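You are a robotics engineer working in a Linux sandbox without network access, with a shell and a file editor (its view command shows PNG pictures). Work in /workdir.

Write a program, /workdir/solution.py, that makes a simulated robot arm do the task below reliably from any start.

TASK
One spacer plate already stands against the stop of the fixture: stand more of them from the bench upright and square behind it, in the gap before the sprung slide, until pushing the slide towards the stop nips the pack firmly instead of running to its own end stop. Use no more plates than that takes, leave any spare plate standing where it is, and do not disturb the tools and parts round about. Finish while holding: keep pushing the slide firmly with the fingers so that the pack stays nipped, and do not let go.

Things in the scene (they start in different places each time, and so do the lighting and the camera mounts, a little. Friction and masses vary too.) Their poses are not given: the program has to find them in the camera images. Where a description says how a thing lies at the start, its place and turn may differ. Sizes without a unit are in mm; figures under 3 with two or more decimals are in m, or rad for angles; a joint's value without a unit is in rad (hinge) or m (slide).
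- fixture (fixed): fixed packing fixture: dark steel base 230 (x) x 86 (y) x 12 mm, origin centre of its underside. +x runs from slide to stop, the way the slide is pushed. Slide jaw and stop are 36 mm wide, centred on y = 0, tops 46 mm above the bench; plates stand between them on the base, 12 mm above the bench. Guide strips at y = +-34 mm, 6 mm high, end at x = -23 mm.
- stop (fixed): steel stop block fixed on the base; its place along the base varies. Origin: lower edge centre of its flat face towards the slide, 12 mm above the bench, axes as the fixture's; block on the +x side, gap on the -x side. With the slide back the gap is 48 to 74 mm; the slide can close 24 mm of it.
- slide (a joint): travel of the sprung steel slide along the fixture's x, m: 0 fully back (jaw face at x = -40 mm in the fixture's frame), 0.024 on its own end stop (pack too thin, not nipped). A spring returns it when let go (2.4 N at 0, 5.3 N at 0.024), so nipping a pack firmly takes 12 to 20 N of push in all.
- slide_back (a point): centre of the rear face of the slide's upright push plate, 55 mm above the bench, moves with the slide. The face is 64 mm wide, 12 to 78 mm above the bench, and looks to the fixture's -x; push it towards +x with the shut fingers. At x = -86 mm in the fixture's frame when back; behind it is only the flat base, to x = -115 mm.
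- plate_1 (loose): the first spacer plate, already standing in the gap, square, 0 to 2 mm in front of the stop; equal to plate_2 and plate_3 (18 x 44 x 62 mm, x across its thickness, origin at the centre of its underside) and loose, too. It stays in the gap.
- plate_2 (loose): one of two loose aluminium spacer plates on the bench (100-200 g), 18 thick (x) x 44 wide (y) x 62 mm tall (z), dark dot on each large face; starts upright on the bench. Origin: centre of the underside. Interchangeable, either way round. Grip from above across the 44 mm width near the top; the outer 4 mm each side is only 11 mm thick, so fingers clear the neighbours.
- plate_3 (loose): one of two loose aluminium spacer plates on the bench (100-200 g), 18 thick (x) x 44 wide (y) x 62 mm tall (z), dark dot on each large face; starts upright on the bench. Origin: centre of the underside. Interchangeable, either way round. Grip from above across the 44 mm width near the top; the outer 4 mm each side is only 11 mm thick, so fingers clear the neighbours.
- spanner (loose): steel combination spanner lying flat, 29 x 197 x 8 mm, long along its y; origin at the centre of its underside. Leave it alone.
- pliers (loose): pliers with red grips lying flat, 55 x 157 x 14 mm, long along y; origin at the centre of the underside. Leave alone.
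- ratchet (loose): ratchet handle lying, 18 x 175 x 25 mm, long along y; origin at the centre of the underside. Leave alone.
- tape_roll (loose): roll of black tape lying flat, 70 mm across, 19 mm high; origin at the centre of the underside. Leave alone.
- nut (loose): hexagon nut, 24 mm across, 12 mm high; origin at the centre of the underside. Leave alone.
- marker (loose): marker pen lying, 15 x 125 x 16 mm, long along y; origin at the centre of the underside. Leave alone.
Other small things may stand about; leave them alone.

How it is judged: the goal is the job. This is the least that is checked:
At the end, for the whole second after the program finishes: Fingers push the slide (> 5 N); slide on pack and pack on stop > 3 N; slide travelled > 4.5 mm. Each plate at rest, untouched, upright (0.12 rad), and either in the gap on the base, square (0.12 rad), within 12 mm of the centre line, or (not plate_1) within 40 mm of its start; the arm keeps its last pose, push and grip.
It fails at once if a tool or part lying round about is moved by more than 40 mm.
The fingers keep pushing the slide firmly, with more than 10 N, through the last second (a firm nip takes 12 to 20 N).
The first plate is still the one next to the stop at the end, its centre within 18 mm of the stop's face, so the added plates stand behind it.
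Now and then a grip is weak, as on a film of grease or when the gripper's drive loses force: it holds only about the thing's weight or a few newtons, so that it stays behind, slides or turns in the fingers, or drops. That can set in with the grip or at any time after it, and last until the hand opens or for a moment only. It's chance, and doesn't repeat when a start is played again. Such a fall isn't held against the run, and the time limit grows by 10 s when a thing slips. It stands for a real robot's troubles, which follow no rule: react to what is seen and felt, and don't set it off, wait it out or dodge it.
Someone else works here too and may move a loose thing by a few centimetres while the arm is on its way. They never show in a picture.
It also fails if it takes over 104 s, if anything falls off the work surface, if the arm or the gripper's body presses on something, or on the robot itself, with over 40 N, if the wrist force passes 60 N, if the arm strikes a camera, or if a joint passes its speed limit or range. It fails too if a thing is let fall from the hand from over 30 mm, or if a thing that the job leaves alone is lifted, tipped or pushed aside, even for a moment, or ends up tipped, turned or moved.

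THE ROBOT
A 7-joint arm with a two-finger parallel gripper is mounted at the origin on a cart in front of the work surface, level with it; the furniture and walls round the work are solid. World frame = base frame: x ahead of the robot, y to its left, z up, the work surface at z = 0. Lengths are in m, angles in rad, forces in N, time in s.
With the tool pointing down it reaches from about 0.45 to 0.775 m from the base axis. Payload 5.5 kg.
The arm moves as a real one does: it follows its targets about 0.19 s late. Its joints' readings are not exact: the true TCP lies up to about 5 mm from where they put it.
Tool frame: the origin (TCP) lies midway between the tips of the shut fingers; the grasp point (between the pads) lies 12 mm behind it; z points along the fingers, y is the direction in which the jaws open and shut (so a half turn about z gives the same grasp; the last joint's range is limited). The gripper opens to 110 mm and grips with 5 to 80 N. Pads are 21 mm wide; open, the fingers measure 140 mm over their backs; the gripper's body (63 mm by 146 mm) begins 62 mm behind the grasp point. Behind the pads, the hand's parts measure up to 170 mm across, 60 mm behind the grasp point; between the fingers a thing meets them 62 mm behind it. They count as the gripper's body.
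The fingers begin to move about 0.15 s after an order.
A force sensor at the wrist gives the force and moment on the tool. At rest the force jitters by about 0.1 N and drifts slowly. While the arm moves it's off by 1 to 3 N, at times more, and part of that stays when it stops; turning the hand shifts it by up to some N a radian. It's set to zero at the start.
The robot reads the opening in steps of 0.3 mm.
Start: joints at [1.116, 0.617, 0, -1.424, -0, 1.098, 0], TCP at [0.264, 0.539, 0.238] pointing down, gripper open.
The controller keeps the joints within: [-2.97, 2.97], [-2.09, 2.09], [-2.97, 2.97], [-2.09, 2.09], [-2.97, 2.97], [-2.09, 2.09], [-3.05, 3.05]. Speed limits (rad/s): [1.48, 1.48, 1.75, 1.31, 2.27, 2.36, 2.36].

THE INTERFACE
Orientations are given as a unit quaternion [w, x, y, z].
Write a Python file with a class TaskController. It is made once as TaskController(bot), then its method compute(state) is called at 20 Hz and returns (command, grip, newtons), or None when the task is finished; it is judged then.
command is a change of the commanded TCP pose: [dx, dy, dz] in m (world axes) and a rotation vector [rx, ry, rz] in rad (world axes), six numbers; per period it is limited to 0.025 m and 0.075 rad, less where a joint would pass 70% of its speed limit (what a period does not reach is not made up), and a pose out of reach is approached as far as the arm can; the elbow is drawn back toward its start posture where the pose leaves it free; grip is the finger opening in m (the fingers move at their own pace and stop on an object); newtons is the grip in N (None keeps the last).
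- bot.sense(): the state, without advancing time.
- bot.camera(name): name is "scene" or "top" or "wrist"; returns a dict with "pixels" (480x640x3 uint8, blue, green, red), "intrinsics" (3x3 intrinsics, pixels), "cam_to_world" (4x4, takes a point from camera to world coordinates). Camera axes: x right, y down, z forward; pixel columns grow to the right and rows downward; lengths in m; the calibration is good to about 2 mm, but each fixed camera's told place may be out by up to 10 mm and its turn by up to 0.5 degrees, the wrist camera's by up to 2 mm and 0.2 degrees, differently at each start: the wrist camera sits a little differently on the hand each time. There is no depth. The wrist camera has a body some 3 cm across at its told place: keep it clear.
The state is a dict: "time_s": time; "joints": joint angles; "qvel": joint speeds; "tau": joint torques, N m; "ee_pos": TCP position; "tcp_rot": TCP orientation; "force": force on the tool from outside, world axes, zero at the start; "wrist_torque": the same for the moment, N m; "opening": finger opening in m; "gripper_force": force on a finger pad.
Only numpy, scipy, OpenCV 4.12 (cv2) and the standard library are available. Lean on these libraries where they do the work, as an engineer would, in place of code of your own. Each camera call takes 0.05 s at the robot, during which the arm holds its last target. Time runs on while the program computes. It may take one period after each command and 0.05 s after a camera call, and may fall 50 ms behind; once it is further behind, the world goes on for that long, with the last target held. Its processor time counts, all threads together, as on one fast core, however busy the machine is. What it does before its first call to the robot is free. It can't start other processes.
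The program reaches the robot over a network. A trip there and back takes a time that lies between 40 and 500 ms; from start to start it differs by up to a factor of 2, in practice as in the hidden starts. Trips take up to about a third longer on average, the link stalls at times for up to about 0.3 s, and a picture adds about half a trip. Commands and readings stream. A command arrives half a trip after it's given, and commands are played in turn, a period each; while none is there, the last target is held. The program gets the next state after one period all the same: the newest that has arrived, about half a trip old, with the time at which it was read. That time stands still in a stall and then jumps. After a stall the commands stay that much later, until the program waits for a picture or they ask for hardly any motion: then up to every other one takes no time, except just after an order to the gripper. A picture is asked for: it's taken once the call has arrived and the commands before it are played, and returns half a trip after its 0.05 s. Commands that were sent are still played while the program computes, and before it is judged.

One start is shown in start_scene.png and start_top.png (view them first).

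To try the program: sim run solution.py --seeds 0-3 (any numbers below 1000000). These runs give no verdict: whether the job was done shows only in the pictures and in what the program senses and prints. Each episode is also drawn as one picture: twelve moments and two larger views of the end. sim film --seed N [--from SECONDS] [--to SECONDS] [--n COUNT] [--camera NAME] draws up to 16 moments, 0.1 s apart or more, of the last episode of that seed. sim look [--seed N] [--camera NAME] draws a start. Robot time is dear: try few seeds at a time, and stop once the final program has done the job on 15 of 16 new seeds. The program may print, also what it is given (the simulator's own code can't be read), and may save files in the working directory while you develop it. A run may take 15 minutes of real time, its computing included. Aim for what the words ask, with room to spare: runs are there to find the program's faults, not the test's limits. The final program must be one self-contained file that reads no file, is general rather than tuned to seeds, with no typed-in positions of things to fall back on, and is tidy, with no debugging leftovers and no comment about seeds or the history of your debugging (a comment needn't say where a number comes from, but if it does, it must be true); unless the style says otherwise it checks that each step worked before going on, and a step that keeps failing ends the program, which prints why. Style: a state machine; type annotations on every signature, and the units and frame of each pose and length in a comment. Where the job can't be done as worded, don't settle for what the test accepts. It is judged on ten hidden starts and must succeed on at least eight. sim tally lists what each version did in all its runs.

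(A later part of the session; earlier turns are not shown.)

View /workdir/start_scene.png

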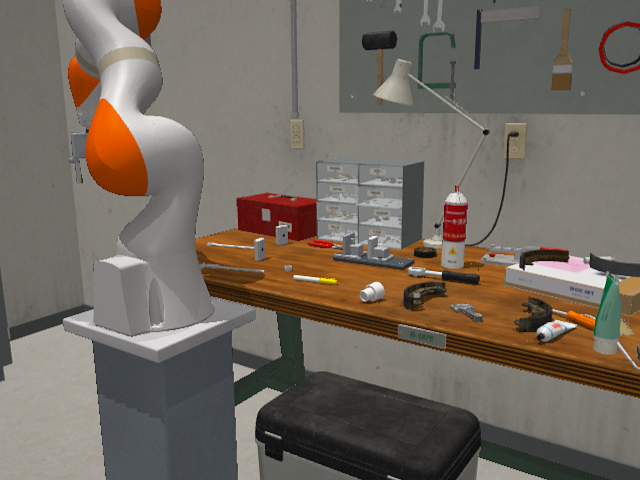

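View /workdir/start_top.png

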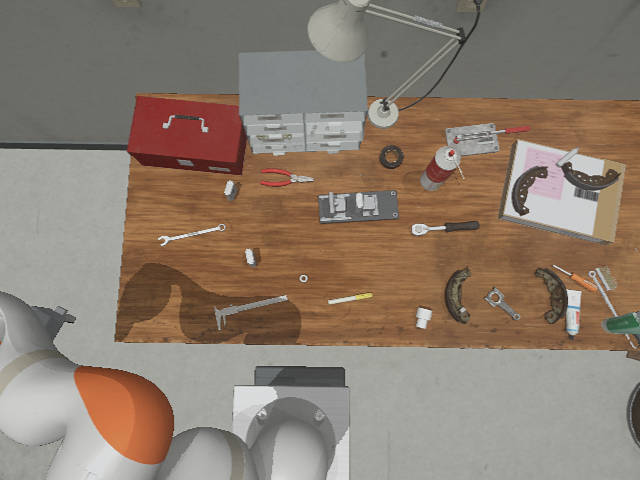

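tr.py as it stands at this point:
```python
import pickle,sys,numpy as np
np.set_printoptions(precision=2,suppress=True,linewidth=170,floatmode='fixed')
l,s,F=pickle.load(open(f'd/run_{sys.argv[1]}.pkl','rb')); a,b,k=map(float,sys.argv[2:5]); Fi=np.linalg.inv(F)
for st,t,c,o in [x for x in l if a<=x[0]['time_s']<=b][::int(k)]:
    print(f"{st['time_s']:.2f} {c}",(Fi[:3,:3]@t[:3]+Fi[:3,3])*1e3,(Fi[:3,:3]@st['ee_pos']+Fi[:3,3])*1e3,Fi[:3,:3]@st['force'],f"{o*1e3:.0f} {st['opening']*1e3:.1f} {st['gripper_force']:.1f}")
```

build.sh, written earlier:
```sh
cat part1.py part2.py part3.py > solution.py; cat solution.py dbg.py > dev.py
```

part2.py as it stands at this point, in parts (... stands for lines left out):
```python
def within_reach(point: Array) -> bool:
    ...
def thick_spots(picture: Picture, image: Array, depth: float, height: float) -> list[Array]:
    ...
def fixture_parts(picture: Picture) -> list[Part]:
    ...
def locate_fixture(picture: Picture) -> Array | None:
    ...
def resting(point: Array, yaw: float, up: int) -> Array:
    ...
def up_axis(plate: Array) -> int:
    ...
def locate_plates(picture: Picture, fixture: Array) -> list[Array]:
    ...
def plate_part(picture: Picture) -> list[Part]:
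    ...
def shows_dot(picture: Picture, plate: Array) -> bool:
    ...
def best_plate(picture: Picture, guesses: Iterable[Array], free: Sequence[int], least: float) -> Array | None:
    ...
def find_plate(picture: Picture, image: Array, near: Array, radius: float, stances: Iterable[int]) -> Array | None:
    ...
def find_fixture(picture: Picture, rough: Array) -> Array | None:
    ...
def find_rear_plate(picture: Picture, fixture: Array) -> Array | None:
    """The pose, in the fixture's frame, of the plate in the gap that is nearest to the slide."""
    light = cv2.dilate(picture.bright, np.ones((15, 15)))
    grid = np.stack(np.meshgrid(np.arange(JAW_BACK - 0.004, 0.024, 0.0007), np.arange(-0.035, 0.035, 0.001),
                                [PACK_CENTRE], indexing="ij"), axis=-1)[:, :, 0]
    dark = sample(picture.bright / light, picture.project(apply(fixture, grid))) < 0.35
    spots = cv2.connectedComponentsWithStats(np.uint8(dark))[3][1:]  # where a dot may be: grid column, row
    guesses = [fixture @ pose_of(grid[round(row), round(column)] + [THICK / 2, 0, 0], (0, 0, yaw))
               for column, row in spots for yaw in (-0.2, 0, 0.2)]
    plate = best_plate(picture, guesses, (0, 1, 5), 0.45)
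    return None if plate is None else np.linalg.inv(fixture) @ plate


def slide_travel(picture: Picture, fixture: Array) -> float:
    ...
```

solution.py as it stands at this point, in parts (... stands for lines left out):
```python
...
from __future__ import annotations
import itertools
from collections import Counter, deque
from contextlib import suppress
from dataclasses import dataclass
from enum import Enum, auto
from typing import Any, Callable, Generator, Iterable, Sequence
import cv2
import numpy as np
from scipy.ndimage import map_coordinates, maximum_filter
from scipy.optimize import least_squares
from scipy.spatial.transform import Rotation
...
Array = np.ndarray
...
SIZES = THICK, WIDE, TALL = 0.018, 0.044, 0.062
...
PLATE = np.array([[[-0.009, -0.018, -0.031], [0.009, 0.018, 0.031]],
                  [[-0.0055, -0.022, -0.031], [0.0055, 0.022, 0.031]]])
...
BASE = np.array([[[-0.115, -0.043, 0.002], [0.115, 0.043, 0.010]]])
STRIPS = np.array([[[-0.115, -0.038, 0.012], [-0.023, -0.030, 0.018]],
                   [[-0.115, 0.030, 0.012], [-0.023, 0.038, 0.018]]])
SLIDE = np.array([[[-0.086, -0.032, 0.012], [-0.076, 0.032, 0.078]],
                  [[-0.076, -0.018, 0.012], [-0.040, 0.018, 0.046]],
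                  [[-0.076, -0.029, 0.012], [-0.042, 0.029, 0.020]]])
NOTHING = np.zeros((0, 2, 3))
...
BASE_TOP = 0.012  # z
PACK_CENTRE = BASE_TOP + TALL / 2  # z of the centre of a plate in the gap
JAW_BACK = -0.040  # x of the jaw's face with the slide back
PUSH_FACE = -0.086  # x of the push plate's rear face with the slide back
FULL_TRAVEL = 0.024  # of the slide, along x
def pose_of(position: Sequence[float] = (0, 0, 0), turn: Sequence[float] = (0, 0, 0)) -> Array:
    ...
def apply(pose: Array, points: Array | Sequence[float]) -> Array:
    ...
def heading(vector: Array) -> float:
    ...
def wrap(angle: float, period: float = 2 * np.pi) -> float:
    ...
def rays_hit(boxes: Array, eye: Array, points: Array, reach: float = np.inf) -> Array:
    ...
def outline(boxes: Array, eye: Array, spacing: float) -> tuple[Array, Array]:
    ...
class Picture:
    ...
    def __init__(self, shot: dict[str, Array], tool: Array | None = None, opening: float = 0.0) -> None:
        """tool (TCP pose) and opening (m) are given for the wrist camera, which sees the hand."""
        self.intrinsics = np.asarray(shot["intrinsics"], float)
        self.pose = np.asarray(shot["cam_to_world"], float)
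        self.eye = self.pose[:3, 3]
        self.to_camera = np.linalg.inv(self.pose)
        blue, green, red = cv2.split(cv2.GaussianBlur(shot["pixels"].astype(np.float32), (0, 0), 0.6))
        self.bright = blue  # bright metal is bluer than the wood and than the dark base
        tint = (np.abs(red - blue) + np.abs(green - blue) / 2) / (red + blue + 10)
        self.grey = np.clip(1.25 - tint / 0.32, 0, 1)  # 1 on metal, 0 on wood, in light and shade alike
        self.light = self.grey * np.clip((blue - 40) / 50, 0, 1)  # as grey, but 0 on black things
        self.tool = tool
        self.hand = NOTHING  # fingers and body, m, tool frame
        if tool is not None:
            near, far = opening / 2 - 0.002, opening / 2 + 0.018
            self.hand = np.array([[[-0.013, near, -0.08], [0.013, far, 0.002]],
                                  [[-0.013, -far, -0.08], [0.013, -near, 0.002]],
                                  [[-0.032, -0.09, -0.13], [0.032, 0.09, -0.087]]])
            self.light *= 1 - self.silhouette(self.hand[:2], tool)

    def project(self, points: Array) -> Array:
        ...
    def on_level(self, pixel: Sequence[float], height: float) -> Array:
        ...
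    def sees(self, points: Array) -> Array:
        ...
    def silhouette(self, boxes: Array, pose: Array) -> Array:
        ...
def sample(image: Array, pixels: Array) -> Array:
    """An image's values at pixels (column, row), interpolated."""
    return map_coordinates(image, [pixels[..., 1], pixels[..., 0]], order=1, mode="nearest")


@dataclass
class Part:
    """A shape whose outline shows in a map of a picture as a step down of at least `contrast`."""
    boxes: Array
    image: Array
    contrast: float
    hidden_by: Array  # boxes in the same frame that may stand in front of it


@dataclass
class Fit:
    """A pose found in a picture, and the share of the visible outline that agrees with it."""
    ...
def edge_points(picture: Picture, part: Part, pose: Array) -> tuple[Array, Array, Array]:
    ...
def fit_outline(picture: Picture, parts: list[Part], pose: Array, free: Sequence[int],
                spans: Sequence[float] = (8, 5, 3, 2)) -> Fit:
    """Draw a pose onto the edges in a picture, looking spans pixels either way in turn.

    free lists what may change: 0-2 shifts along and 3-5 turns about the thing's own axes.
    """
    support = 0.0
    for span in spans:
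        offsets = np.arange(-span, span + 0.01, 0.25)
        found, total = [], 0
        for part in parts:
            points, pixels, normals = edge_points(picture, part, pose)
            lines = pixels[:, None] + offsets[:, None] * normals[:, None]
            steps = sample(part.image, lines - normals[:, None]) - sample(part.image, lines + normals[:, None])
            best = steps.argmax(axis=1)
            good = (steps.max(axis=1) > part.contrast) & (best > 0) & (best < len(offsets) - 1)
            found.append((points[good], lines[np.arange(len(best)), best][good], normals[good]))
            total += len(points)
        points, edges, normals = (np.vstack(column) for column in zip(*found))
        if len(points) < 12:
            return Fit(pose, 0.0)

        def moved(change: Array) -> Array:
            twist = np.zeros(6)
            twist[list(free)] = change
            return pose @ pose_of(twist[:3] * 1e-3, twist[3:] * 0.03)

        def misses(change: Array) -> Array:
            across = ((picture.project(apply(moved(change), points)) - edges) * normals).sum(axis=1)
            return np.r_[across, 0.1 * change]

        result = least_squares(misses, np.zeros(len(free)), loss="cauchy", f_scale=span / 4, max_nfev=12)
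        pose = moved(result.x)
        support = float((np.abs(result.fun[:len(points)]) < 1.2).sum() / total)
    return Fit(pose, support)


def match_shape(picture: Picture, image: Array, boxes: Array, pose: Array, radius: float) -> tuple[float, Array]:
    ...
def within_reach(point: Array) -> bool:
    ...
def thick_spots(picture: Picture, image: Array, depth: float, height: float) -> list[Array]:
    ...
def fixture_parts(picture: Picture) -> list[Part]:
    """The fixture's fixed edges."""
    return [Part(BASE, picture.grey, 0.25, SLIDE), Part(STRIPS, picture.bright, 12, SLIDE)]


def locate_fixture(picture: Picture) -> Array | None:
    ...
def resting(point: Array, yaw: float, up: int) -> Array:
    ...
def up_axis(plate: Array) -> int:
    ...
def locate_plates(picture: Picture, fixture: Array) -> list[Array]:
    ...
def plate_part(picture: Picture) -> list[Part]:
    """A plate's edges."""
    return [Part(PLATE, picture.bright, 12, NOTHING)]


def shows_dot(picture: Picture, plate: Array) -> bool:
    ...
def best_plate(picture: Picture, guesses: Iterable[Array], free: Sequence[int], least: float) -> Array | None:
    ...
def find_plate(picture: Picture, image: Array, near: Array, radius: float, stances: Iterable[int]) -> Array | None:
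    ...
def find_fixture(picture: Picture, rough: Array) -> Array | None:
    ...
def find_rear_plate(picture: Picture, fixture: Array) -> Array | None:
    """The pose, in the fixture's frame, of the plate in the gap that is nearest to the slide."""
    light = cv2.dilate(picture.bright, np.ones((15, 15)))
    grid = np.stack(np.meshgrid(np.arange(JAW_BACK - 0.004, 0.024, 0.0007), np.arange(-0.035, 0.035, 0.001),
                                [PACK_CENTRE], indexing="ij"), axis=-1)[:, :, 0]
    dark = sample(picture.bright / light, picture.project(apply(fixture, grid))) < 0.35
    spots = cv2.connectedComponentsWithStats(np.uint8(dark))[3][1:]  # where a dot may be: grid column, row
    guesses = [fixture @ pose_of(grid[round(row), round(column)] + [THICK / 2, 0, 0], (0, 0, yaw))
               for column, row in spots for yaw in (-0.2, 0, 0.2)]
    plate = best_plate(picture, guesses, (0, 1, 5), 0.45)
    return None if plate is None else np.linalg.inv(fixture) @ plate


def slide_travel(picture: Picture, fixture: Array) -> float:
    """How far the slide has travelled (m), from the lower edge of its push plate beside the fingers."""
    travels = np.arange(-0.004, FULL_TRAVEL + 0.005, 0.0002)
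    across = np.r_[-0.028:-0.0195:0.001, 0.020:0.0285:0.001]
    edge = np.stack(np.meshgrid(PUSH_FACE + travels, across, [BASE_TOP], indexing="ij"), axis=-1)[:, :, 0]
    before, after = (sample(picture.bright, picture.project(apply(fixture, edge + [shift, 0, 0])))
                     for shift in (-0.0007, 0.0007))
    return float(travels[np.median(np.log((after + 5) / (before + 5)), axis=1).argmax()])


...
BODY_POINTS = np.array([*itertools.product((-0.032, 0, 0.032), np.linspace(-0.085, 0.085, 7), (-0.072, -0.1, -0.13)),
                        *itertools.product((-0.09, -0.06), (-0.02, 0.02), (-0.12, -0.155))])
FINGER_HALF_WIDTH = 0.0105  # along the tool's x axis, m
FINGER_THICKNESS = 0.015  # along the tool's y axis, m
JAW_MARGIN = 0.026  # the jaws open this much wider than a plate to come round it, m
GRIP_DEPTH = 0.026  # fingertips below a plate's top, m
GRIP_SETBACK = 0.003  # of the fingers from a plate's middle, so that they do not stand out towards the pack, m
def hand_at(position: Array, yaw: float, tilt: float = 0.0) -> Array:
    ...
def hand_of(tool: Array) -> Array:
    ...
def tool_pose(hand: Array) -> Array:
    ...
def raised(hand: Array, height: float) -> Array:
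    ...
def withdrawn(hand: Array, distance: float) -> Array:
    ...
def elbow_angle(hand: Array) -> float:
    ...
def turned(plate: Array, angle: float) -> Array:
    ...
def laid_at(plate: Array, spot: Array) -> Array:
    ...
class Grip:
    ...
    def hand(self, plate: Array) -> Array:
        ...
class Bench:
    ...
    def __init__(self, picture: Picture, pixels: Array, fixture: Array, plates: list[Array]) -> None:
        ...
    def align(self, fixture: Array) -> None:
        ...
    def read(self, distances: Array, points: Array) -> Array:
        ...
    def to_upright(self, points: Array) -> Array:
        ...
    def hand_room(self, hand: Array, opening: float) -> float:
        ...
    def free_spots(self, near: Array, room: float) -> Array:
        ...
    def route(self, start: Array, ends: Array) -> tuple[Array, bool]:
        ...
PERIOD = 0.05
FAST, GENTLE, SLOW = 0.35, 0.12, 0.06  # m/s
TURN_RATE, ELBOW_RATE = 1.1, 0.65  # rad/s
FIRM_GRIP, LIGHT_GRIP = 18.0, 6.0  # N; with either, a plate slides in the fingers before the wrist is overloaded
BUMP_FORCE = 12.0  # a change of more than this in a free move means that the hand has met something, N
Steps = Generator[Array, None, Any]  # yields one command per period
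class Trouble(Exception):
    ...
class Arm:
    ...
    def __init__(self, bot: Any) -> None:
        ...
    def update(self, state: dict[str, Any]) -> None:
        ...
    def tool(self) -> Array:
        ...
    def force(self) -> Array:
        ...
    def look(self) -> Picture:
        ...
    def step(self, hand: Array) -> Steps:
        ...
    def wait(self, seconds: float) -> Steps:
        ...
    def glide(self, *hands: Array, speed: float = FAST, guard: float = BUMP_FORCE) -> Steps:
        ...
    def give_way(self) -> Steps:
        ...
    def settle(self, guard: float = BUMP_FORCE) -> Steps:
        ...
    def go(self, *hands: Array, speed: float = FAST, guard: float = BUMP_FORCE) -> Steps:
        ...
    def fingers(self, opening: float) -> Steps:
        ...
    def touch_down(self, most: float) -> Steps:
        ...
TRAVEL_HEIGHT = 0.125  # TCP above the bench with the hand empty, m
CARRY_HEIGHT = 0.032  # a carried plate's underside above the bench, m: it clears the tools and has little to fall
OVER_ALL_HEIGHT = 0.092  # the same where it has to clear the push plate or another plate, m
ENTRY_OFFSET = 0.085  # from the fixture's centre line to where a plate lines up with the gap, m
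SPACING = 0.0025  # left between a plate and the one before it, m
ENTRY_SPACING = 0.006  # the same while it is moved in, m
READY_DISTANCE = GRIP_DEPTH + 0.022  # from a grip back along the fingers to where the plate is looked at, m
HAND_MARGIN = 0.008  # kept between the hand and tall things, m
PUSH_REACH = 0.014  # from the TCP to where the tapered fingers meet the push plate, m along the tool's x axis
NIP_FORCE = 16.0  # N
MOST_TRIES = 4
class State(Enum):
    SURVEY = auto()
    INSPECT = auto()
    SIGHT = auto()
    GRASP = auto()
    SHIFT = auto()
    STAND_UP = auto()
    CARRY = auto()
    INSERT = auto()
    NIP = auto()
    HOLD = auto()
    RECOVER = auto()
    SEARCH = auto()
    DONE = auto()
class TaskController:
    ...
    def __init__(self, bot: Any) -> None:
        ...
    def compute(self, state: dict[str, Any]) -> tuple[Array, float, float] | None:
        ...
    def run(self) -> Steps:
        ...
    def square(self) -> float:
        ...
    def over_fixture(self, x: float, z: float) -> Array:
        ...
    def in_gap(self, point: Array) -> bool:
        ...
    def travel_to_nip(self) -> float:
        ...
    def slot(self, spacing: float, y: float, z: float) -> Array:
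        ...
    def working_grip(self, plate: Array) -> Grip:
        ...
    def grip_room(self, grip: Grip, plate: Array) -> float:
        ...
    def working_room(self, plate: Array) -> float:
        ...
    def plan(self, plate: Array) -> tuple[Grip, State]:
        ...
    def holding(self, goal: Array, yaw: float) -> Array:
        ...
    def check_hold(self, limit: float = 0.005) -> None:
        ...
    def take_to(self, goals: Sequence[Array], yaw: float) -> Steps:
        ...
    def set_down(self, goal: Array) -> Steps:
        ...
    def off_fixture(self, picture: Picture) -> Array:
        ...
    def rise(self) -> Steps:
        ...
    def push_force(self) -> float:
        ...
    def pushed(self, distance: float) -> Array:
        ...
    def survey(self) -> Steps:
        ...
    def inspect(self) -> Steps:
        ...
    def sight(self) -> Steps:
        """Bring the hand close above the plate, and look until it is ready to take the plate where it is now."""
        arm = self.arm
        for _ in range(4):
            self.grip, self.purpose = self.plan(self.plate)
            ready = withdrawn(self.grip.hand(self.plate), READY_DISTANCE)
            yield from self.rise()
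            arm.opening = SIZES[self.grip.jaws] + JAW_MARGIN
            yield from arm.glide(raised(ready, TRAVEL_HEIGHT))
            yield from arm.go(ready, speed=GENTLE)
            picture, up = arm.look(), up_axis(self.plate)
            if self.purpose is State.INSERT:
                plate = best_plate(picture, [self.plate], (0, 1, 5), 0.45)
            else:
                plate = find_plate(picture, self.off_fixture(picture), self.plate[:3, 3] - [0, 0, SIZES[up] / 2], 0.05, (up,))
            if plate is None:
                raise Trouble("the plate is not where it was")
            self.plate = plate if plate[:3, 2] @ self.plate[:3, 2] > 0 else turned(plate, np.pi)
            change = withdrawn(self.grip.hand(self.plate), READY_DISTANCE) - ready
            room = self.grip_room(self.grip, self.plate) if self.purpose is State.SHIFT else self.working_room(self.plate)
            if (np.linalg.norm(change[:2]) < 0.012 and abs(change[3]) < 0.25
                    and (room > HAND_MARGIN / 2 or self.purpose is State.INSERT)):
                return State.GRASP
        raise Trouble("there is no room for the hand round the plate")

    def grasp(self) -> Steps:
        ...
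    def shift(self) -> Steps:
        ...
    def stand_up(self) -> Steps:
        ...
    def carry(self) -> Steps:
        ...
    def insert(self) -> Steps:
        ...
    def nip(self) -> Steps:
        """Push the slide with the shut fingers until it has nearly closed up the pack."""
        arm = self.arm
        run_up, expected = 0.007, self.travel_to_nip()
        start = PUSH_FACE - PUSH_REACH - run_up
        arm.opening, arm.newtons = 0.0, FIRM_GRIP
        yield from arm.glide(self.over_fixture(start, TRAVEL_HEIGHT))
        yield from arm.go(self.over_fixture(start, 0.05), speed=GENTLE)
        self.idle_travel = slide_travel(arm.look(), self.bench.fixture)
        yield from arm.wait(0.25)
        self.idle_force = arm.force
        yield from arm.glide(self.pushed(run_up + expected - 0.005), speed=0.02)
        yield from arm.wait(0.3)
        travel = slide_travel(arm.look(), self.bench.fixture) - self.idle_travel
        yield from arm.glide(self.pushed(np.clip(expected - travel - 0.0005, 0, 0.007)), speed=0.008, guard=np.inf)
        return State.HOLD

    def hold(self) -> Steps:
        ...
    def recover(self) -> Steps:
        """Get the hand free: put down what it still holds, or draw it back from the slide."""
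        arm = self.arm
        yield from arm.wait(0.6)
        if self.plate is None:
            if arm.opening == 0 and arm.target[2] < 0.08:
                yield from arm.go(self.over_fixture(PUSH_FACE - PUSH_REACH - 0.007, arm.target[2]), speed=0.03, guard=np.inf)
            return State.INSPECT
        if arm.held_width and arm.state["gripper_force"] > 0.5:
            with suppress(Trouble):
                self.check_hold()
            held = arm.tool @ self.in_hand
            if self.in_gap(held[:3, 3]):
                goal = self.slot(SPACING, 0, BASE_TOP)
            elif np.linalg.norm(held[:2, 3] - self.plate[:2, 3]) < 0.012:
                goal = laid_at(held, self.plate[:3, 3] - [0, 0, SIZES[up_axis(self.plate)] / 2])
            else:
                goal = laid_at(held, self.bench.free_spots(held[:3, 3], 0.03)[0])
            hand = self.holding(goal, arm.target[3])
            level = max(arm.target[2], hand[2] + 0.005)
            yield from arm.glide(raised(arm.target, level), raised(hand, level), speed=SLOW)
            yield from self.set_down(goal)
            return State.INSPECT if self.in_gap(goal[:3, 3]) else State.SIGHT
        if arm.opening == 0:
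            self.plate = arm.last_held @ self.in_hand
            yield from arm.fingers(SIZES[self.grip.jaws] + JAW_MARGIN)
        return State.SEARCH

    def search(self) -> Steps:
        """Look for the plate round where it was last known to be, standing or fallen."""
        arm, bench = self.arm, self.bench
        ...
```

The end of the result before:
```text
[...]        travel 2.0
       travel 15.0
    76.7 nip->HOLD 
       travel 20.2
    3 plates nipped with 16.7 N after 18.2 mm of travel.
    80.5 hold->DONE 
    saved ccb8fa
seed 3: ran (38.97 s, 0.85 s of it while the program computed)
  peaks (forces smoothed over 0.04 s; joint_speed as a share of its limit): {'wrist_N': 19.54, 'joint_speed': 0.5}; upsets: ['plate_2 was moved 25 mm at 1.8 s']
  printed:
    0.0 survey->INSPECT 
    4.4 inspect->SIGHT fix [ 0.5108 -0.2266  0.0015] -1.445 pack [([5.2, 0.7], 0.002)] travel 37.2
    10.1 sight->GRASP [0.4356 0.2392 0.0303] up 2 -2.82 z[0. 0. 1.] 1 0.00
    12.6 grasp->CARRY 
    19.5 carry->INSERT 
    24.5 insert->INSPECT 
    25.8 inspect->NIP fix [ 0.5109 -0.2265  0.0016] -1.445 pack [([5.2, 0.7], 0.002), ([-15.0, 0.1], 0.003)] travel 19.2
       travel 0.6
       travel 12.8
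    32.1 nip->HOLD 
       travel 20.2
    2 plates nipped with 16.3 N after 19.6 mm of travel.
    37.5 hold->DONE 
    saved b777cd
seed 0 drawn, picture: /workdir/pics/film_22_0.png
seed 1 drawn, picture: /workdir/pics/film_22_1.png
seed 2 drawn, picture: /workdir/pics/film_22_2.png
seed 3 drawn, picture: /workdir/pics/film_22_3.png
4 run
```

```bash
cd /workdir; python3 tr.py ccb8fa 11 14 4;python3 tr.py ccb8fa 71 81 6; python3 - <<'E'
import pickle,cv2,numpy as np
a=pickle.load(open('d/run_47ffcb.pkl','rb'))[1]; b=pickle.load(open('d/run_ccb8fa.pkl','rb'))[1]
z=lambda c:cv2.resize(c['pixels'][100:430,180:460],None,fx=2.3,fy=2.3,interpolation=cv2.INTER_CUBIC)
cv2.imwrite('m.png',np.hstack([z(a[1]),z(b[-3]),z(b[-1])]))
E
```

View /workdir/m.png

```text
11.03 grasp [-249.20    3.44   35.15] [-249.17    3.49   59.19] [ 0.24 -0.26  0.09] 70 69.9 0.0
11.21 grasp [-249.20    3.44   35.02] [-249.17    3.52   49.16] [ 0.54 -0.05  0.63] 70 69.9 0.0
11.43 grasp [-249.20    3.44   35.02] [-249.23    3.44   38.38] [ 0.01  0.05 -0.25] 70 69.9 0.0
11.63 grasp [-249.20    3.44   35.02] [-249.21    3.45   35.45] [-0.02 -0.09 -0.34] 0 69.9 0.0
11.82 grasp [-249.20    3.44   35.02] [-249.17    3.45   35.07] [0.38 0.02 0.13] 0 69.9 0.0
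12.03 grasp [-249.20    3.44   35.02] [-249.17    3.46   35.02] [0.33 0.10 0.02] 0 69.9 0.0
12.23 grasp [-249.20    3.44   35.02] [-249.21    3.50   35.04] [0.26 0.13 0.38] 0 44.0 18.0
12.42 grasp [-249.20    3.44   35.02] [-249.21    3.48   35.03] [0.32 0.23 0.35] 0 44.0 6.8
12.61 grasp [-249.20    3.44   35.02] [-249.19    3.47   35.03] [0.38 0.15 0.22] 0 44.0 6.6
12.83 grasp [-249.20    3.44   35.02] [-249.18    3.50   35.05] [0.27 0.23 0.29] 0 44.0 6.6
13.03 grasp [-249.20    3.44   35.02] [-249.18    3.47   35.02] [0.35 0.26 0.17] 0 44.0 6.6
13.22 grasp [-249.20    3.44   35.02] [-249.20    3.49   35.03] [0.30 0.18 0.27] 0 44.0 6.6
13.42 grasp [-249.20    3.44   35.02] [-249.19    3.49   35.02] [0.31 0.12 0.18] 0 44.0 6.6
13.62 recover [-249.20    3.44   35.02] [-249.18    3.48   35.04] [0.29 0.18 0.21] 0 44.0 6.6
13.80 recover [-249.20    3.44   35.02] [-249.19    3.52   35.06] [0.28 0.17 0.10] 0 44.0 6.6
14.00 recover [-249.20    3.44   35.02] [-249.18    3.47   35.01] [0.36 0.18 0.18] 0 44.0 6.6
71.05 nip [-107.00    0.00  125.00] [-20.84   0.05 139.20] [ 2.13 -0.55  0.04] 0 74.6 0.0
71.34 nip [-107.00    0.00  109.84] [-81.16   0.55 129.27] [-1.32 -0.50 -0.60] 0 0.6 0.0
71.65 nip [-107.00    0.00   74.00] [-105.87    0.11  124.39] [-0.75 -0.12  1.10] 0 0.3 0.0
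71.92 nip [-107.00    0.00   50.51] [-106.91    0.18  107.10] [-0.59  0.22  0.00] 0 0.3 0.0
72.23 nip [-107.00    0.00   50.00] [-106.95    0.14   71.34] [ 0.36 -0.21  0.50] 0 0.3 0.0
72.53 nip [-107.00    0.00   50.00] [-107.02   -0.05   51.77] [-0.41  0.24 -0.60] 0 0.3 0.0
73.35 nip [-107.00    0.00   50.00] [-107.02    0.03   50.00] [-0.39  0.12  0.27] 0 0.3 0.0
73.62 nip [-104.47    0.00   50.00] [-106.99    0.01   50.00] [-0.30  0.10  0.19] 0 0.3 0.0
73.93 nip [-98.50   0.00  50.00] [-106.81    0.00   50.03] [-0.27  0.10  0.27] 0 0.3 0.0
74.26 nip [-92.50   0.00  50.00] [-103.40    0.04   50.01] [-0.58  0.21 -0.01] 0 0.3 0.0
74.52 nip [-86.84   0.00  50.00] [-98.55   0.01  50.03] [-3.75 -0.53  0.96] 0 0.3 1.6
74.86 nip [-85.71   0.00  50.00] [-91.89  -0.05  49.98] [-4.70 -1.08  1.66] 0 0.3 2.0
75.15 nip [-85.70   0.00  50.00] [-87.07  -0.07  50.00] [-4.48 -1.86  2.75] 0 0.3 2.2
75.97 nip [-84.31   0.00  50.00] [-86.01  -0.12  49.99] [-4.50 -2.22  2.72] 0 0.3 2.2
76.25 nip [-81.91   0.00  50.00] [-85.89  -0.07  50.01] [-5.07 -2.17  3.09] 0 0.3 2.4
76.56 nip [-80.03   0.00  50.00] [-84.14  -0.11  50.00] [-5.51 -2.49  3.10] 0 0.3 2.5
76.85 hold [-79.91   0.00  50.00] [-81.89  -0.13  50.00] [-5.98 -2.91  3.48] 0 0.3 2.7
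77.14 hold [-79.91   0.00  50.00] [-80.82  -0.14  50.02] [-10.90  -3.60   5.34] 0 0.3 5.3
77.47 hold [-79.91   0.00  50.00] [-80.81  -0.17  50.00] [-11.96  -3.65   5.74] 0 0.3 5.8
77.77 hold [-79.61   0.00  50.00] [-80.86  -0.13  49.99] [-12.66  -3.57   5.71] 0 0.3 6.2
78.05 hold [-79.61   0.00  50.00] [-80.77  -0.15  50.01] [-14.24  -3.81   6.45] 0 0.3 6.9
78.36 hold [-79.61   0.00  50.00] [-80.77  -0.17  49.97] [-15.13  -3.98   6.69] 0 0.3 7.4
78.62 hold [-79.51   0.00  50.00] [-80.80  -0.15  49.98] [-15.43  -3.97   6.73] 0 0.3 7.6
78.95 hold [-79.51   0.00  50.00] [-80.75  -0.16  50.00] [-16.19  -3.99   6.98] 0 0.3 8.0
79.27 hold [-79.51   0.00  50.00] [-80.78  -0.15  50.00] [-16.58  -4.02   7.00] 0 0.3 8.1
79.57 hold [-79.51   0.00  50.00] [-80.81  -0.14  49.99] [-16.90  -3.95   7.12] 0 0.3 8.3
79.86 hold [-79.51   0.00  50.00] [-80.83  -0.12  50.00] [-16.97  -3.92   7.13] 0 0.3 8.4
```

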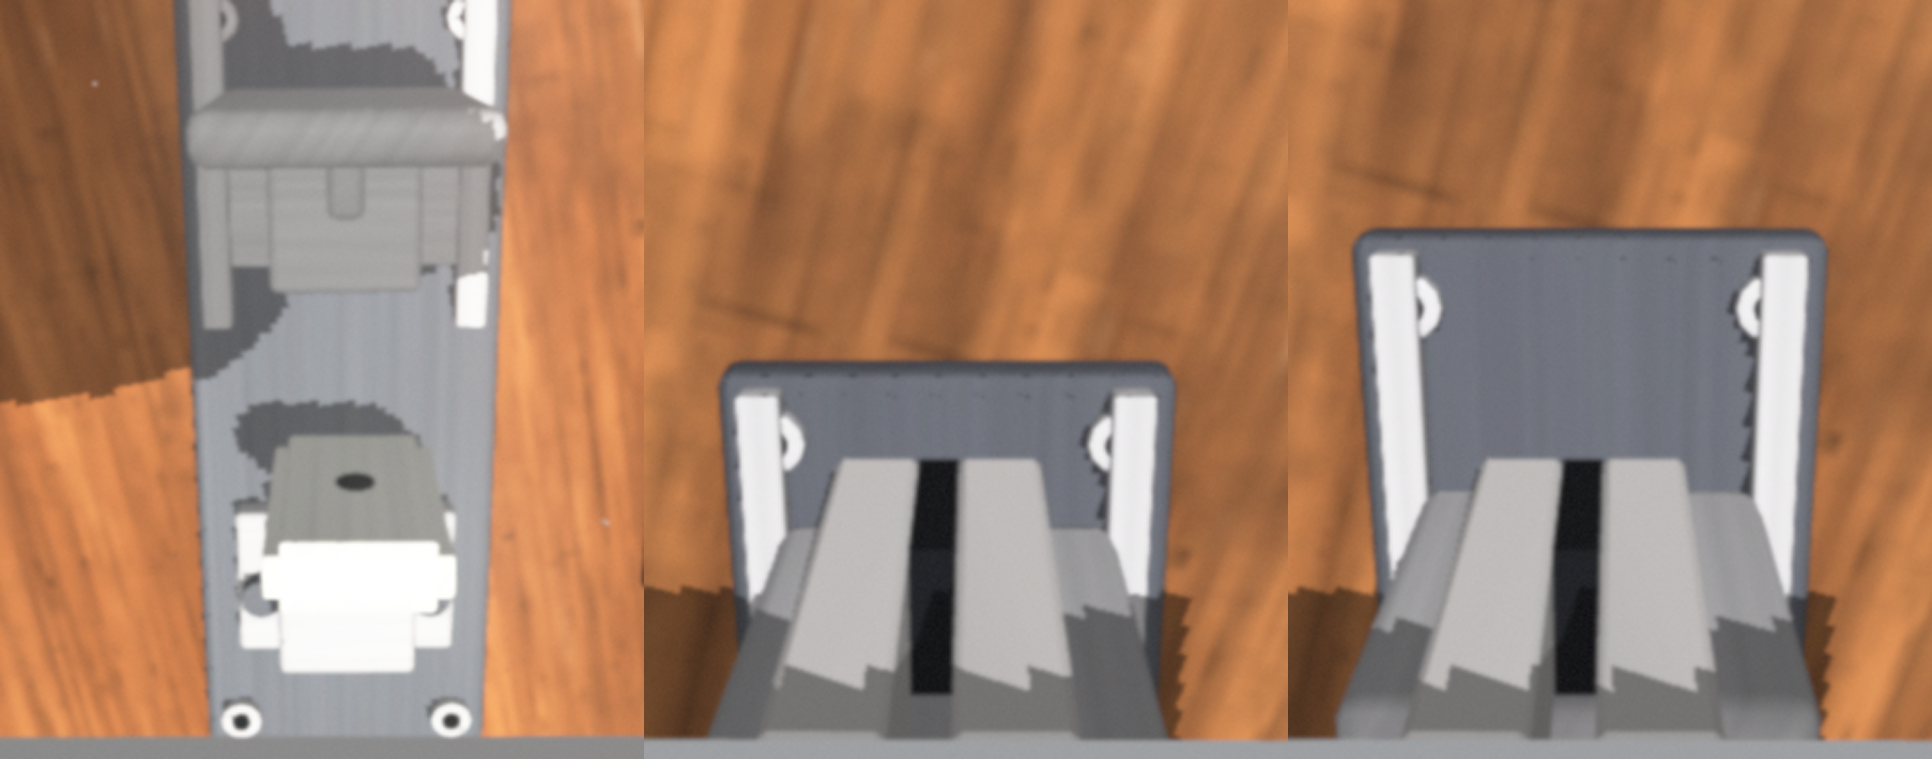

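```bash
cd /workdir; cat > ed.py <<'E'
class Ed:
    def __init__(s,f): s.f=f; s.s=open(f).read()
    def rep(s,a,b):
        assert s.s.count(a)==1,(s.s.count(a),a); s.s=s.s.replace(a,b)
    def between(s,a,b,new):
        i=s.s.index(a); j=s.s.index(b,i) if b else len(s.s); s.s=s.s[:i]+new+s.s[j:]
    def save(s): open(s.f,'w').write(s.s)
E
python3 - <<'E'
from ed import Ed
e=Ed('part1.py')
e.rep("        self.bright = blue  # bright metal is bluer than the wood and than the dark base\n",'''        self.bright = blue
        self.metal = blue - 0.55 * red  # higher on metal than on wood, whether that is lit or shaded
        self.warmth = np.minimum(np.log((red + 5) / (blue + 5)), 0.12)  # higher on bright metal than on the bluish base
''')
e.rep('''in a map of a picture as a step down of at least `contrast`."""
    boxes: Array
    image: Array
    contrast: float
''','''as a step down, going outwards, in any of some maps of a picture."""
    boxes: Array
    maps: list[tuple[Array, float]]  # each with the least step that counts
''')
e.rep('''            steps = sample(part.image, lines - normals[:, None]) - sample(part.image, lines + normals[:, None])
''','''            steps = np.max([(sample(image, lines - normals[:, None]) - sample(image, lines + normals[:, None])) / least
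                            for image, least in part.maps], axis=0)
''')
e.rep("> part.contrast)","> 1)")
e.save()
e=Ed('part2.py')
e.rep("[Part(BASE, picture.grey, 0.25, SLIDE), Part(STRIPS, picture.bright, 12, SLIDE)]","[Part(BASE, [(picture.grey, 0.25)], SLIDE),\n            Part(STRIPS, [(picture.bright, 12), (picture.warmth, 0.04)], SLIDE)]")
e.rep("[Part(PLATE, picture.bright, 12, NOTHING)]","[Part(PLATE, [(picture.metal, 8), (picture.warmth, 0.04)], NOTHING)]")
e.between("    light = cv2.dilate(picture.bright","    grid =","")
e.rep('''    dark = sample(picture.bright / light, picture.project(apply(fixture, grid))) < 0.35
''','''    surround = cv2.morphologyEx(picture.bright, cv2.MORPH_CLOSE, np.ones((13, 13)))
    dark = sample(picture.bright / (surround + 1), picture.project(apply(fixture, grid))) < 0.6
''')
e.rep("sample(picture.bright, picture.project(apply(fixture, edge","sample(picture.warmth, picture.project(apply(fixture, edge")
e.rep("np.median(np.log((after + 5) / (before + 5)), axis=1)","np.median(after - before, axis=1)")
e.rep("(0, 1, 5), 0.45)","(0, 1, 5), 0.35)")
e.save()
e=Ed('part3.py')
e.between("        yield from arm.glide(self.pushed(run_up + expected - 0.005)","        return State.HOLD",'''        yield from arm.glide(self.pushed(run_up + expected - 0.001), speed=0.015, guard=2 * NIP_FORCE)
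''')
e.rep('''            self.plate = arm.last_held @ self.in_hand
            yield from arm.fingers(SIZES[self.grip.jaws] + JAW_MARGIN)
        return''','''            yield from arm.fingers(SIZES[self.grip.jaws] + JAW_MARGIN)
            lost = arm.last_held @ self.in_hand
            if np.linalg.norm(lost[:2, 3] - self.plate[:2, 3]) < 0.012:  # it has stayed behind
                return State.SIGHT
            self.plate = lost
        return''')
e.rep("(0, 1, 5), 0.45)","(0, 1, 5), 0.35)")
e.save()
E
sh build.sh; cat > t5.py <<'E'
exec(open('solution.py').read())
import pickle,glob,time,sys
np.set_printoptions(precision=4,suppress=True,linewidth=150)
def pic(c):
    st=c['state'];T=np.eye(4);T[:3,:3]=Rotation.from_quat(np.roll(st['tcp_rot'],-1)).as_matrix();T[:3,3]=st['ee_pos']
    return Picture(c,T,st['opening'])
def draw(im,P,parts,pose,k=3,col=(0,255,0)):
    for p in parts:
        for u in edge_points(P,p,pose)[1]: cv2.circle(im,tuple(np.int32((u+.5)*k)),1,col,-1)
E
cat > t6.py <<'E'
exec(open('t5.py').read())
for fn in sorted(glob.glob('d/run_*.pkl')):
    l,s,F=pickle.load(open(fn,'rb')); T=np.array([x[0]['time_s'] for x in l]); print(fn)
    for i,c in enumerate(s[1:],1):
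        P=pic(c); loc=apply(np.linalg.inv(F),P.tool[:3,3])
        if abs(loc[2]-.14)<.01 and c['state']['opening']>.1:
            t=time.time();f=find_fixture(P,F); r=find_rear_plate(P,f);t=time.time()-t
            print('  ',i,'fix',f[:3,3],round(fit_outline(P,fixture_parts(P),f,(0,1,2,5)).support,2),None if r is None else (r[:2,3]*1e3,round(heading(r[:3,0]),3),round(fit_outline(P,plate_part(P),f@r,(0,1,5)).support,2)),round(t,2))
        elif abs(loc[2]-.05)<.005 and c['state']['opening']<.01: print('  ',i,'travel',round(slide_travel(P,F)*1e3,1),round(loc[0]*1e3+100,1))
E
python3 t6.py
```

```text
d/run_30fedc.pkl
   1 fix [ 0.6491 -0.0453  0.002 ] 0.86 (array([21.3516,  3.0123]), 0.009, 0.6) 0.15
   5 fix [ 0.649  -0.0453  0.0021] 0.88 (array([1.0161, 1.2346]), 0.009, 0.74) 0.19
   12 fix [ 0.649  -0.0454  0.002 ] 0.85 (array([-19.5199,   0.499 ]), 0.038, 0.76) 0.17
   13 travel 0.2 -7.0
   14 travel 11.6 11.9
   15 travel 18.0 18.5
d/run_47ffcb.pkl
   1 fix [ 0.5504 -0.0091  0.0003] 0.84 (array([19.6734,  2.0912]), 0.006, 0.55) 0.13
   2 fix [ 0.5504 -0.0091  0.0003] 0.84 (array([19.6584,  2.1095]), 0.005, 0.53) 0.12
   3 fix [ 0.5504 -0.0091  0.0002] 0.84 (array([19.5639,  2.1061]), 0.001, 0.6) 0.14
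   4 fix [ 0.5503 -0.0091  0.0003] 0.84 (array([19.4409,  2.0648]), -0.004, 0.55) 0.14
d/run_4fd04a.pkl
   1 fix [ 0.4632 -0.18    0.0004] 0.78 (array([24.5717, -2.2951]), 0.003, 0.49) 0.14
d/run_b777cd.pkl
   1 fix [ 0.5108 -0.2266  0.0015] 0.89 (array([5.2063, 0.7073]), 0.001, 0.69) 0.14
   6 fix [ 0.5109 -0.2265  0.0016] 0.9 (array([-15.1376,   0.0747]), 0.004, 0.81) 0.16
   7 travel 0.4 -7.0
   8 travel 12.6 13.9
   9 travel 20.0 21.4
d/run_ccb8fa.pkl
   1 fix [ 0.6159 -0.0614 -0.0004] 0.8 (array([22.8809, -2.5958]), -0.001, 0.82) 0.2
   8 fix [ 0.6158 -0.0613 -0.0002] 0.79 (array([3.0123, 1.3518]), -0.003, 0.8) 0.43
   15 fix [ 0.6157 -0.0613 -0.0004] 0.8 (array([-17.8772,   0.8305]), 0.0, 0.83) 0.87
   16 travel 1.6 -7.0
   17 travel 15.0 13.9
   18 travel 20.2 19.2
```

```bash
cd /workdir; python3 - <<'E'
from ed import Ed
e=Ed('part2.py')
e.between("    spots = cv2.connectedComponentsWithStats(np.uint8(dark))","    guesses","""    _, _, sizes, centres = cv2.connectedComponentsWithStats(np.uint8(dark))
    spots = centres[np.abs(sizes[:, cv2.CC_STAT_WIDTH] - 11) <= 4]  # as wide as a dot, in 1 mm grid columns
""")
e.save()
E
sh build.sh; python3 t6.py | grep fix | awk '{print $(NF-4),$(NF-3),$(NF-2),$(NF-1),$NF}' | paste - - -; sim run dev.py --seeds 1,4-10 | grep -v -e 'grasp->' -e travel\ [0-9.]*$ -e drawn -e 'carry->' -e survey -e 'insert->' -e 'nip->'
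```

```text
(array([21.3516, 3.0123]), 0.009, 0.6) 0.14	(array([1.0161, 1.2346]), 0.009, 0.74) 0.13	0.499 ]), 0.038, 0.76) 0.13
(array([19.6734, 2.0912]), 0.006, 0.55) 0.14	(array([19.6584, 2.1095]), 0.005, 0.53) 0.13	(array([19.5639, 2.1061]), 0.001, 0.6) 0.14
(array([19.4409, 2.0648]), -0.004, 0.55) 0.12	(array([24.5717, -2.2951]), 0.003, 0.49) 0.11	(array([5.2063, 0.7073]), 0.001, 0.69) 0.11
(array([-15.1376, 0.0747]), 0.004, 0.81) 0.12	(array([22.8809, -2.5958]), -0.001, 0.82) 0.13	(array([3.0123, 1.3518]), -0.003, 0.8) 0.14
(array([-17.8772, 0.8305]), 0.0, 0.83) 0.15		
seed 1: ran (61.15 s, 1.61 s of it while the program computed)
  peaks (forces smoothed over 0.04 s; joint_speed as a share of its limit): {'wrist_N': 16.67, 'joint_speed': 0.55}
  printed:
    6.5 sight->GRASP [0.5057 0.1963 0.0293] up 2 -2.95 z[0. 0. 1.] 1 0.00
       hold 4 [3. 0. 5.] [2.3174 1.1369 3.3584] -0.015
    23.0 sight->GRASP [0.6789 0.2199 0.0305] up 2 -3.06 z[0. 0. 1.] 0 -0.20
    32.4 shift->SIGHT [0.6629 0.2199 0.0318] up 2 -3.06 z[0. 0. 1.] 0 -0.20
    36.1 sight->GRASP [0.6641 0.2183 0.0293] up 2 -3.07 z[0. 0. 1.] 1 0.00
       hold 10 [3. 0. 5.] [2.4344 1.0725 3.3527] -0.011
    3 plates nipped with 16.4 N after 15.2 mm of travel.
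    59.7 hold->DONE 
    saved 47ffcb
seed 4: ran (50.98 s, 1.27 s of it while the program computed)
  peaks (forces smoothed over 0.04 s; joint_speed as a share of its limit): {'wrist_N': 17.15, 'joint_speed': 0.47}
  printed:
    7.0 sight->GRASP [0.6419 0.0652 0.0284] up 2 3.08 z[0. 0. 1.] 1 0.00
    22.8 sight->GRASP [0.5564 0.2031 0.028 ] up 2 -3.10 z[0. 0. 1.] 1 0.00
    3 plates nipped with 15.5 N after 8.0 mm of travel.
    49.5 hold->DONE 
    saved 171bf0
seed 5: ran (9.39 s, 0.95 s of it while the program computed)
  peaks (forces smoothed over 0.04 s; joint_speed as a share of its limit): {'wrist_N': 2.69, 'joint_speed': 0.47}
  printed:
    4.2 s, INSPECT: no upright plate shows in the gap
    4.9 recover->INSPECT 
    5.4 s, INSPECT: no upright plate shows in the gap
    6.1 recover->INSPECT 
    6.6 s, INSPECT: no upright plate shows in the gap
    7.4 recover->INSPECT 
    7.8 s, INSPECT: no upright plate shows in the gap
    Giving up: INSPECT keeps failing.
    saved 8f07d4
seed 6: ran (87.25 s, 1.99 s of it while the program computed)
  peaks (forces smoothed over 0.04 s; joint_speed as a share of its limit): {'wrist_N': 18.51, 'joint_speed': 0.52}
  printed:
    4.4 s, INSPECT: no upright plate shows in the gap
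    5.1 recover->INSPECT 
    5.8 s, INSPECT: no upright plate shows in the gap
    6.5 recover->INSPECT 
    10.0 sight->GRASP [0.5066 0.1164 0.0309] up 2 -2.97 z[0. 0. 1.] 1 0.00
    28.1 sight->GRASP [0.4143 0.3032 0.0309] up 2 -2.93 z[0. 0. 1.] 1 0.00
       hold 10 [3. 0. 5.] [ 2.6282 -0.7242 14.7237] -0.009
    37.9 s, CARRY: the plate has slid by 10 mm in the fingers
    42.7 recover->SIGHT [ 0.5504 -0.1635  0.0313] up 2 3.07 z[-0. -0.  1.] 1 0.00
    46.6 sight->GRASP [ 0.5488 -0.1636  0.0317] up 2 3.07 z[0. 0. 1.] 0 0.00
    56.0 shift->SIGHT [ 0.5648 -0.1636  0.0313] up 2 3.07 z[0. 0. 1.] 0 0.00
    59.7 sight->GRASP [ 0.5663 -0.1643  0.0308] up 2 3.06 z[0. 0. 1.] 1 0.00
    3 plates nipped with 16.7 N after 19.8 mm of travel.
    85.8 hold->DONE 
    saved 4fd04a
seed 7: ran (37.26 s, 0.9 s of it while the program computed)
  peaks (forces smoothed over 0.04 s; joint_speed as a share of its limit): {'wrist_N': 16.49, 'joint_speed': 0.48}
  printed:
    7.9 sight->GRASP [0.5407 0.3392 0.0308] up 2 2.98 z[0. 0. 1.] 1 0.00
    2 plates nipped with 15.8 N after 22.2 mm of travel.
    35.8 hold->DONE 
    saved d7bad5
seed 8: ran (52.56 s, 1.36 s of it while the program computed)
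  peaks (forces smoothed over 0.04 s; joint_speed as a share of its limit): {'wrist_N': 17.69, 'joint_speed': 0.55}; upsets: ['plate_2 was moved 16 mm at 2.4 s']
  printed:
    9.0 sight->GRASP [0.4296 0.1692 0.0306] up 2 2.83 z[0. 0. 1.] 1 0.00
    25.7 sight->GRASP [0.6672 0.172  0.0304] up 2 3.05 z[0. 0. 1.] 1 0.00
    3 plates nipped with 16.0 N after 16.8 mm of travel.
    51.1 hold->DONE 
    saved 2abd29
seed 9: ran (53.98 s, 2.32 s of it while the program computed)
  peaks (forces smoothed over 0.04 s; joint_speed as a share of its limit): {'wrist_N': 12.77, 'joint_speed': 0.49}; upsets: ['plate_2 was moved 22 mm at 4.8 s']
  printed:
    8.7 sight->GRASP [0.5887 0.1328 0.0303] up 2 2.83 z[0. 0. 1.] 1 0.00
    24.4 sight->GRASP [0.414  0.2664 0.0301] up 2 -2.98 z[0. 0. 1.] 1 0.00
    28.0 s, CARRY: the plate slipped out of the fingers
    29.4 recover->SIGHT [0.414  0.2664 0.0301] up 2 -2.98 z[0. 0. 1.] 1 0.00
    31.4 sight->GRASP [0.4137 0.2661 0.0298] up 2 -2.99 z[0. 0. 1.] 1 0.00
    46.1 s, INSPECT: no upright plate shows in the gap
    46.8 recover->SEARCH [ 0.4926 -0.0534  0.0434] up 2 3.07 z[-0.  0.  1.] 1 0.00
    48.0 s, SEARCH: the plate is not to be found
    48.9 recover->SEARCH [ 0.4926 -0.0534  0.0434] up 2 3.07 z[-0.  0.  1.] 1 0.00
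    49.5 s, SEARCH: the plate is not to be found
    50.3 recover->SEARCH [ 0.4926 -0.0534  0.0434] up 2 3.07 z[-0.  0.  1.] 1 0.00
    50.9 s, SEARCH: the plate is not to be found
    51.8 recover->SEARCH [ 0.4926 -0.0534  0.0434] up 2 3.07 z[-0.  0.  1.] 1 0.00
    52.3 s, SEARCH: the plate is not to be found
    Giving up: SEARCH keeps failing.
    saved a48d4a
seed 10: ran (54.14 s, 1.41 s of it while the program computed)
  peaks (forces smoothed over 0.04 s; joint_speed as a share of its limit): {'wrist_N': 15.95, 'joint_speed': 0.46}
  printed:
    7.7 sight->GRASP [0.5977 0.1786 0.0291] up 2 -2.64 z[0. 0. 1.] 1 0.00
    25.7 sight->GRASP [0.3697 0.3297 0.0287] up 2 -2.30 z[0. 0. 1.] 1 0.00
    3 plates nipped with 15.8 N after 7.6 mm of travel.
    52.7 hold->DONE 
    saved a4605f
8 run
```

```bash
cd /workdir; python3 t6.py | grep -v travel; python3 - <<'E'
import pickle,cv2,numpy as np
L=lambda h:pickle.load(open(f'd/run_{h}.pkl','rb'))[1]
z=lambda c:cv2.resize(c['pixels'][150:430,200:440],None,fx=2.2,fy=2.2,interpolation=cv2.INTER_CUBIC)
print(len(L('a48d4a')))
cv2.imwrite('m.png',np.hstack([z(L('8f07d4')[1]),z(L('4fd04a')[1]),z(L('a48d4a')[-5]),z(L('a4605f')[-3])]))
E
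```

View /workdir/m.png

```text
d/run_171bf0.pkl
   1 fix [ 0.5983 -0.0902 -0.0022] 0.77 (array([12.2964,  2.7051]), -0.011, 0.55) 0.13
   5 fix [ 0.5983 -0.0906 -0.0014] 0.86 (array([-8.4486,  0.1737]), 0.045, 0.76) 0.12
   9 fix [ 0.5982 -0.0906 -0.0014] 0.81 (array([-28.5991,  -0.0603]), 0.061, 0.56) 0.13
d/run_2abd29.pkl
   1 fix [ 0.5594 -0.0863 -0.0007] 0.78 (array([20.4982, -0.2724]), -0.023, 0.55) 0.12
   6 fix [ 0.5594 -0.0861 -0.0005] 0.77 (array([ 0.9677, -0.0799]), -0.004, 0.67) 0.12
   10 fix [ 0.5593 -0.086  -0.0005] 0.78 (array([-19.9379,  -0.3533]), 0.0, 0.49) 0.12
d/run_30fedc.pkl
   1 fix [ 0.6491 -0.0453  0.002 ] 0.86 (array([21.3516,  3.0123]), 0.009, 0.6) 0.12
   5 fix [ 0.649  -0.0453  0.0021] 0.88 (array([1.0161, 1.2346]), 0.009, 0.74) 0.12
   12 fix [ 0.649  -0.0454  0.002 ] 0.85 (array([-19.5199,   0.499 ]), 0.038, 0.76) 0.12
d/run_47ffcb.pkl
   1 fix [ 0.5503 -0.0091  0.0003] 0.84 (array([19.9027,  2.0767]), -0.008, 0.57) 0.11
   5 fix [ 0.55   -0.0096  0.0008] 0.85 (array([-1.0636,  0.8681]), 0.021, 0.79) 0.11
   12 fix [ 0.5501 -0.0095  0.0009] 0.85 (array([-21.5114,   0.2889]), 0.034, 0.62) 0.13
d/run_4fd04a.pkl
   1 fix [ 0.4634 -0.1799  0.0004] 0.77 None 0.11
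   2 fix [ 0.4634 -0.1799  0.0002] 0.78 None 0.11
   3 fix [ 0.4634 -0.1799  0.0001] 0.77 (array([22.2538, -1.9215]), 0.117, 0.34) 0.12
   7 fix [ 0.4634 -0.1798  0.0003] 0.76 (array([2.1535, 0.9453]), 0.001, 0.72) 0.11
   18 fix [ 0.4634 -0.1801  0.0005] 0.77 (array([-18.262 ,   0.6663]), 0.013, 0.78) 0.12
d/run_8f07d4.pkl
   1 fix [ 0.5803 -0.1494 -0.0024] 0.76 None 0.12
   2 fix [ 0.5803 -0.1494 -0.0024] 0.75 None 0.12
   3 fix [ 0.5804 -0.1494 -0.0025] 0.75 None 0.16
   4 fix [ 0.5804 -0.1494 -0.0025] 0.75 None 0.18
d/run_a4605f.pkl
   1 fix [ 0.5653 -0.0739 -0.0011] 0.85 (array([11.6319,  2.6679]), 0.002, 0.41) 0.12
   5 fix [ 0.5652 -0.0737 -0.0011] 0.8 (array([-8.6852, -0.6028]), 0.003, 0.78) 0.12
   9 fix [ 0.5652 -0.0738 -0.001 ] 0.8 (array([-28.8743,  -1.1368]), 0.047, 0.63) 0.12
d/run_a48d4a.pkl
   1 fix [ 0.4907 -0.0822  0.0008] 0.88 (array([12.5029,  2.5541]), 0.017, 0.48) 0.1
   6 fix [ 0.4905 -0.0821  0.0004] 0.87 (array([-8.5354,  1.4755]), 0.0, 0.47) 0.11
   11 fix [ 0.4905 -0.0821  0.0007] 0.85 None 0.05
d/run_b777cd.pkl
   1 fix [ 0.5108 -0.2266  0.0015] 0.89 (array([5.2063, 0.7073]), 0.001, 0.69) 0.11
   6 fix [ 0.5109 -0.2265  0.0016] 0.9 (array([-15.1376,   0.0747]), 0.004, 0.81) 0.11
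d/run_ccb8fa.pkl
   1 fix [ 0.6159 -0.0614 -0.0004] 0.8 (array([22.8809, -2.5958]), -0.001, 0.82) 0.12
   8 fix [ 0.6158 -0.0613 -0.0002] 0.79 (array([3.0123, 1.3518]), -0.003, 0.8) 0.12
   15 fix [ 0.6157 -0.0613 -0.0004] 0.8 (array([-17.8772,   0.8305]), 0.0, 0.83) 0.12
d/run_d7bad5.pkl
   1 fix [ 0.6083 -0.1376  0.0007] 0.8 (array([7.9111, 2.7739]), 0.001, 0.65) 0.11
   5 fix [ 0.6082 -0.1376  0.0006] 0.76 (array([-11.8659,   0.3185]), 0.001, 0.82) 0.11
16
```

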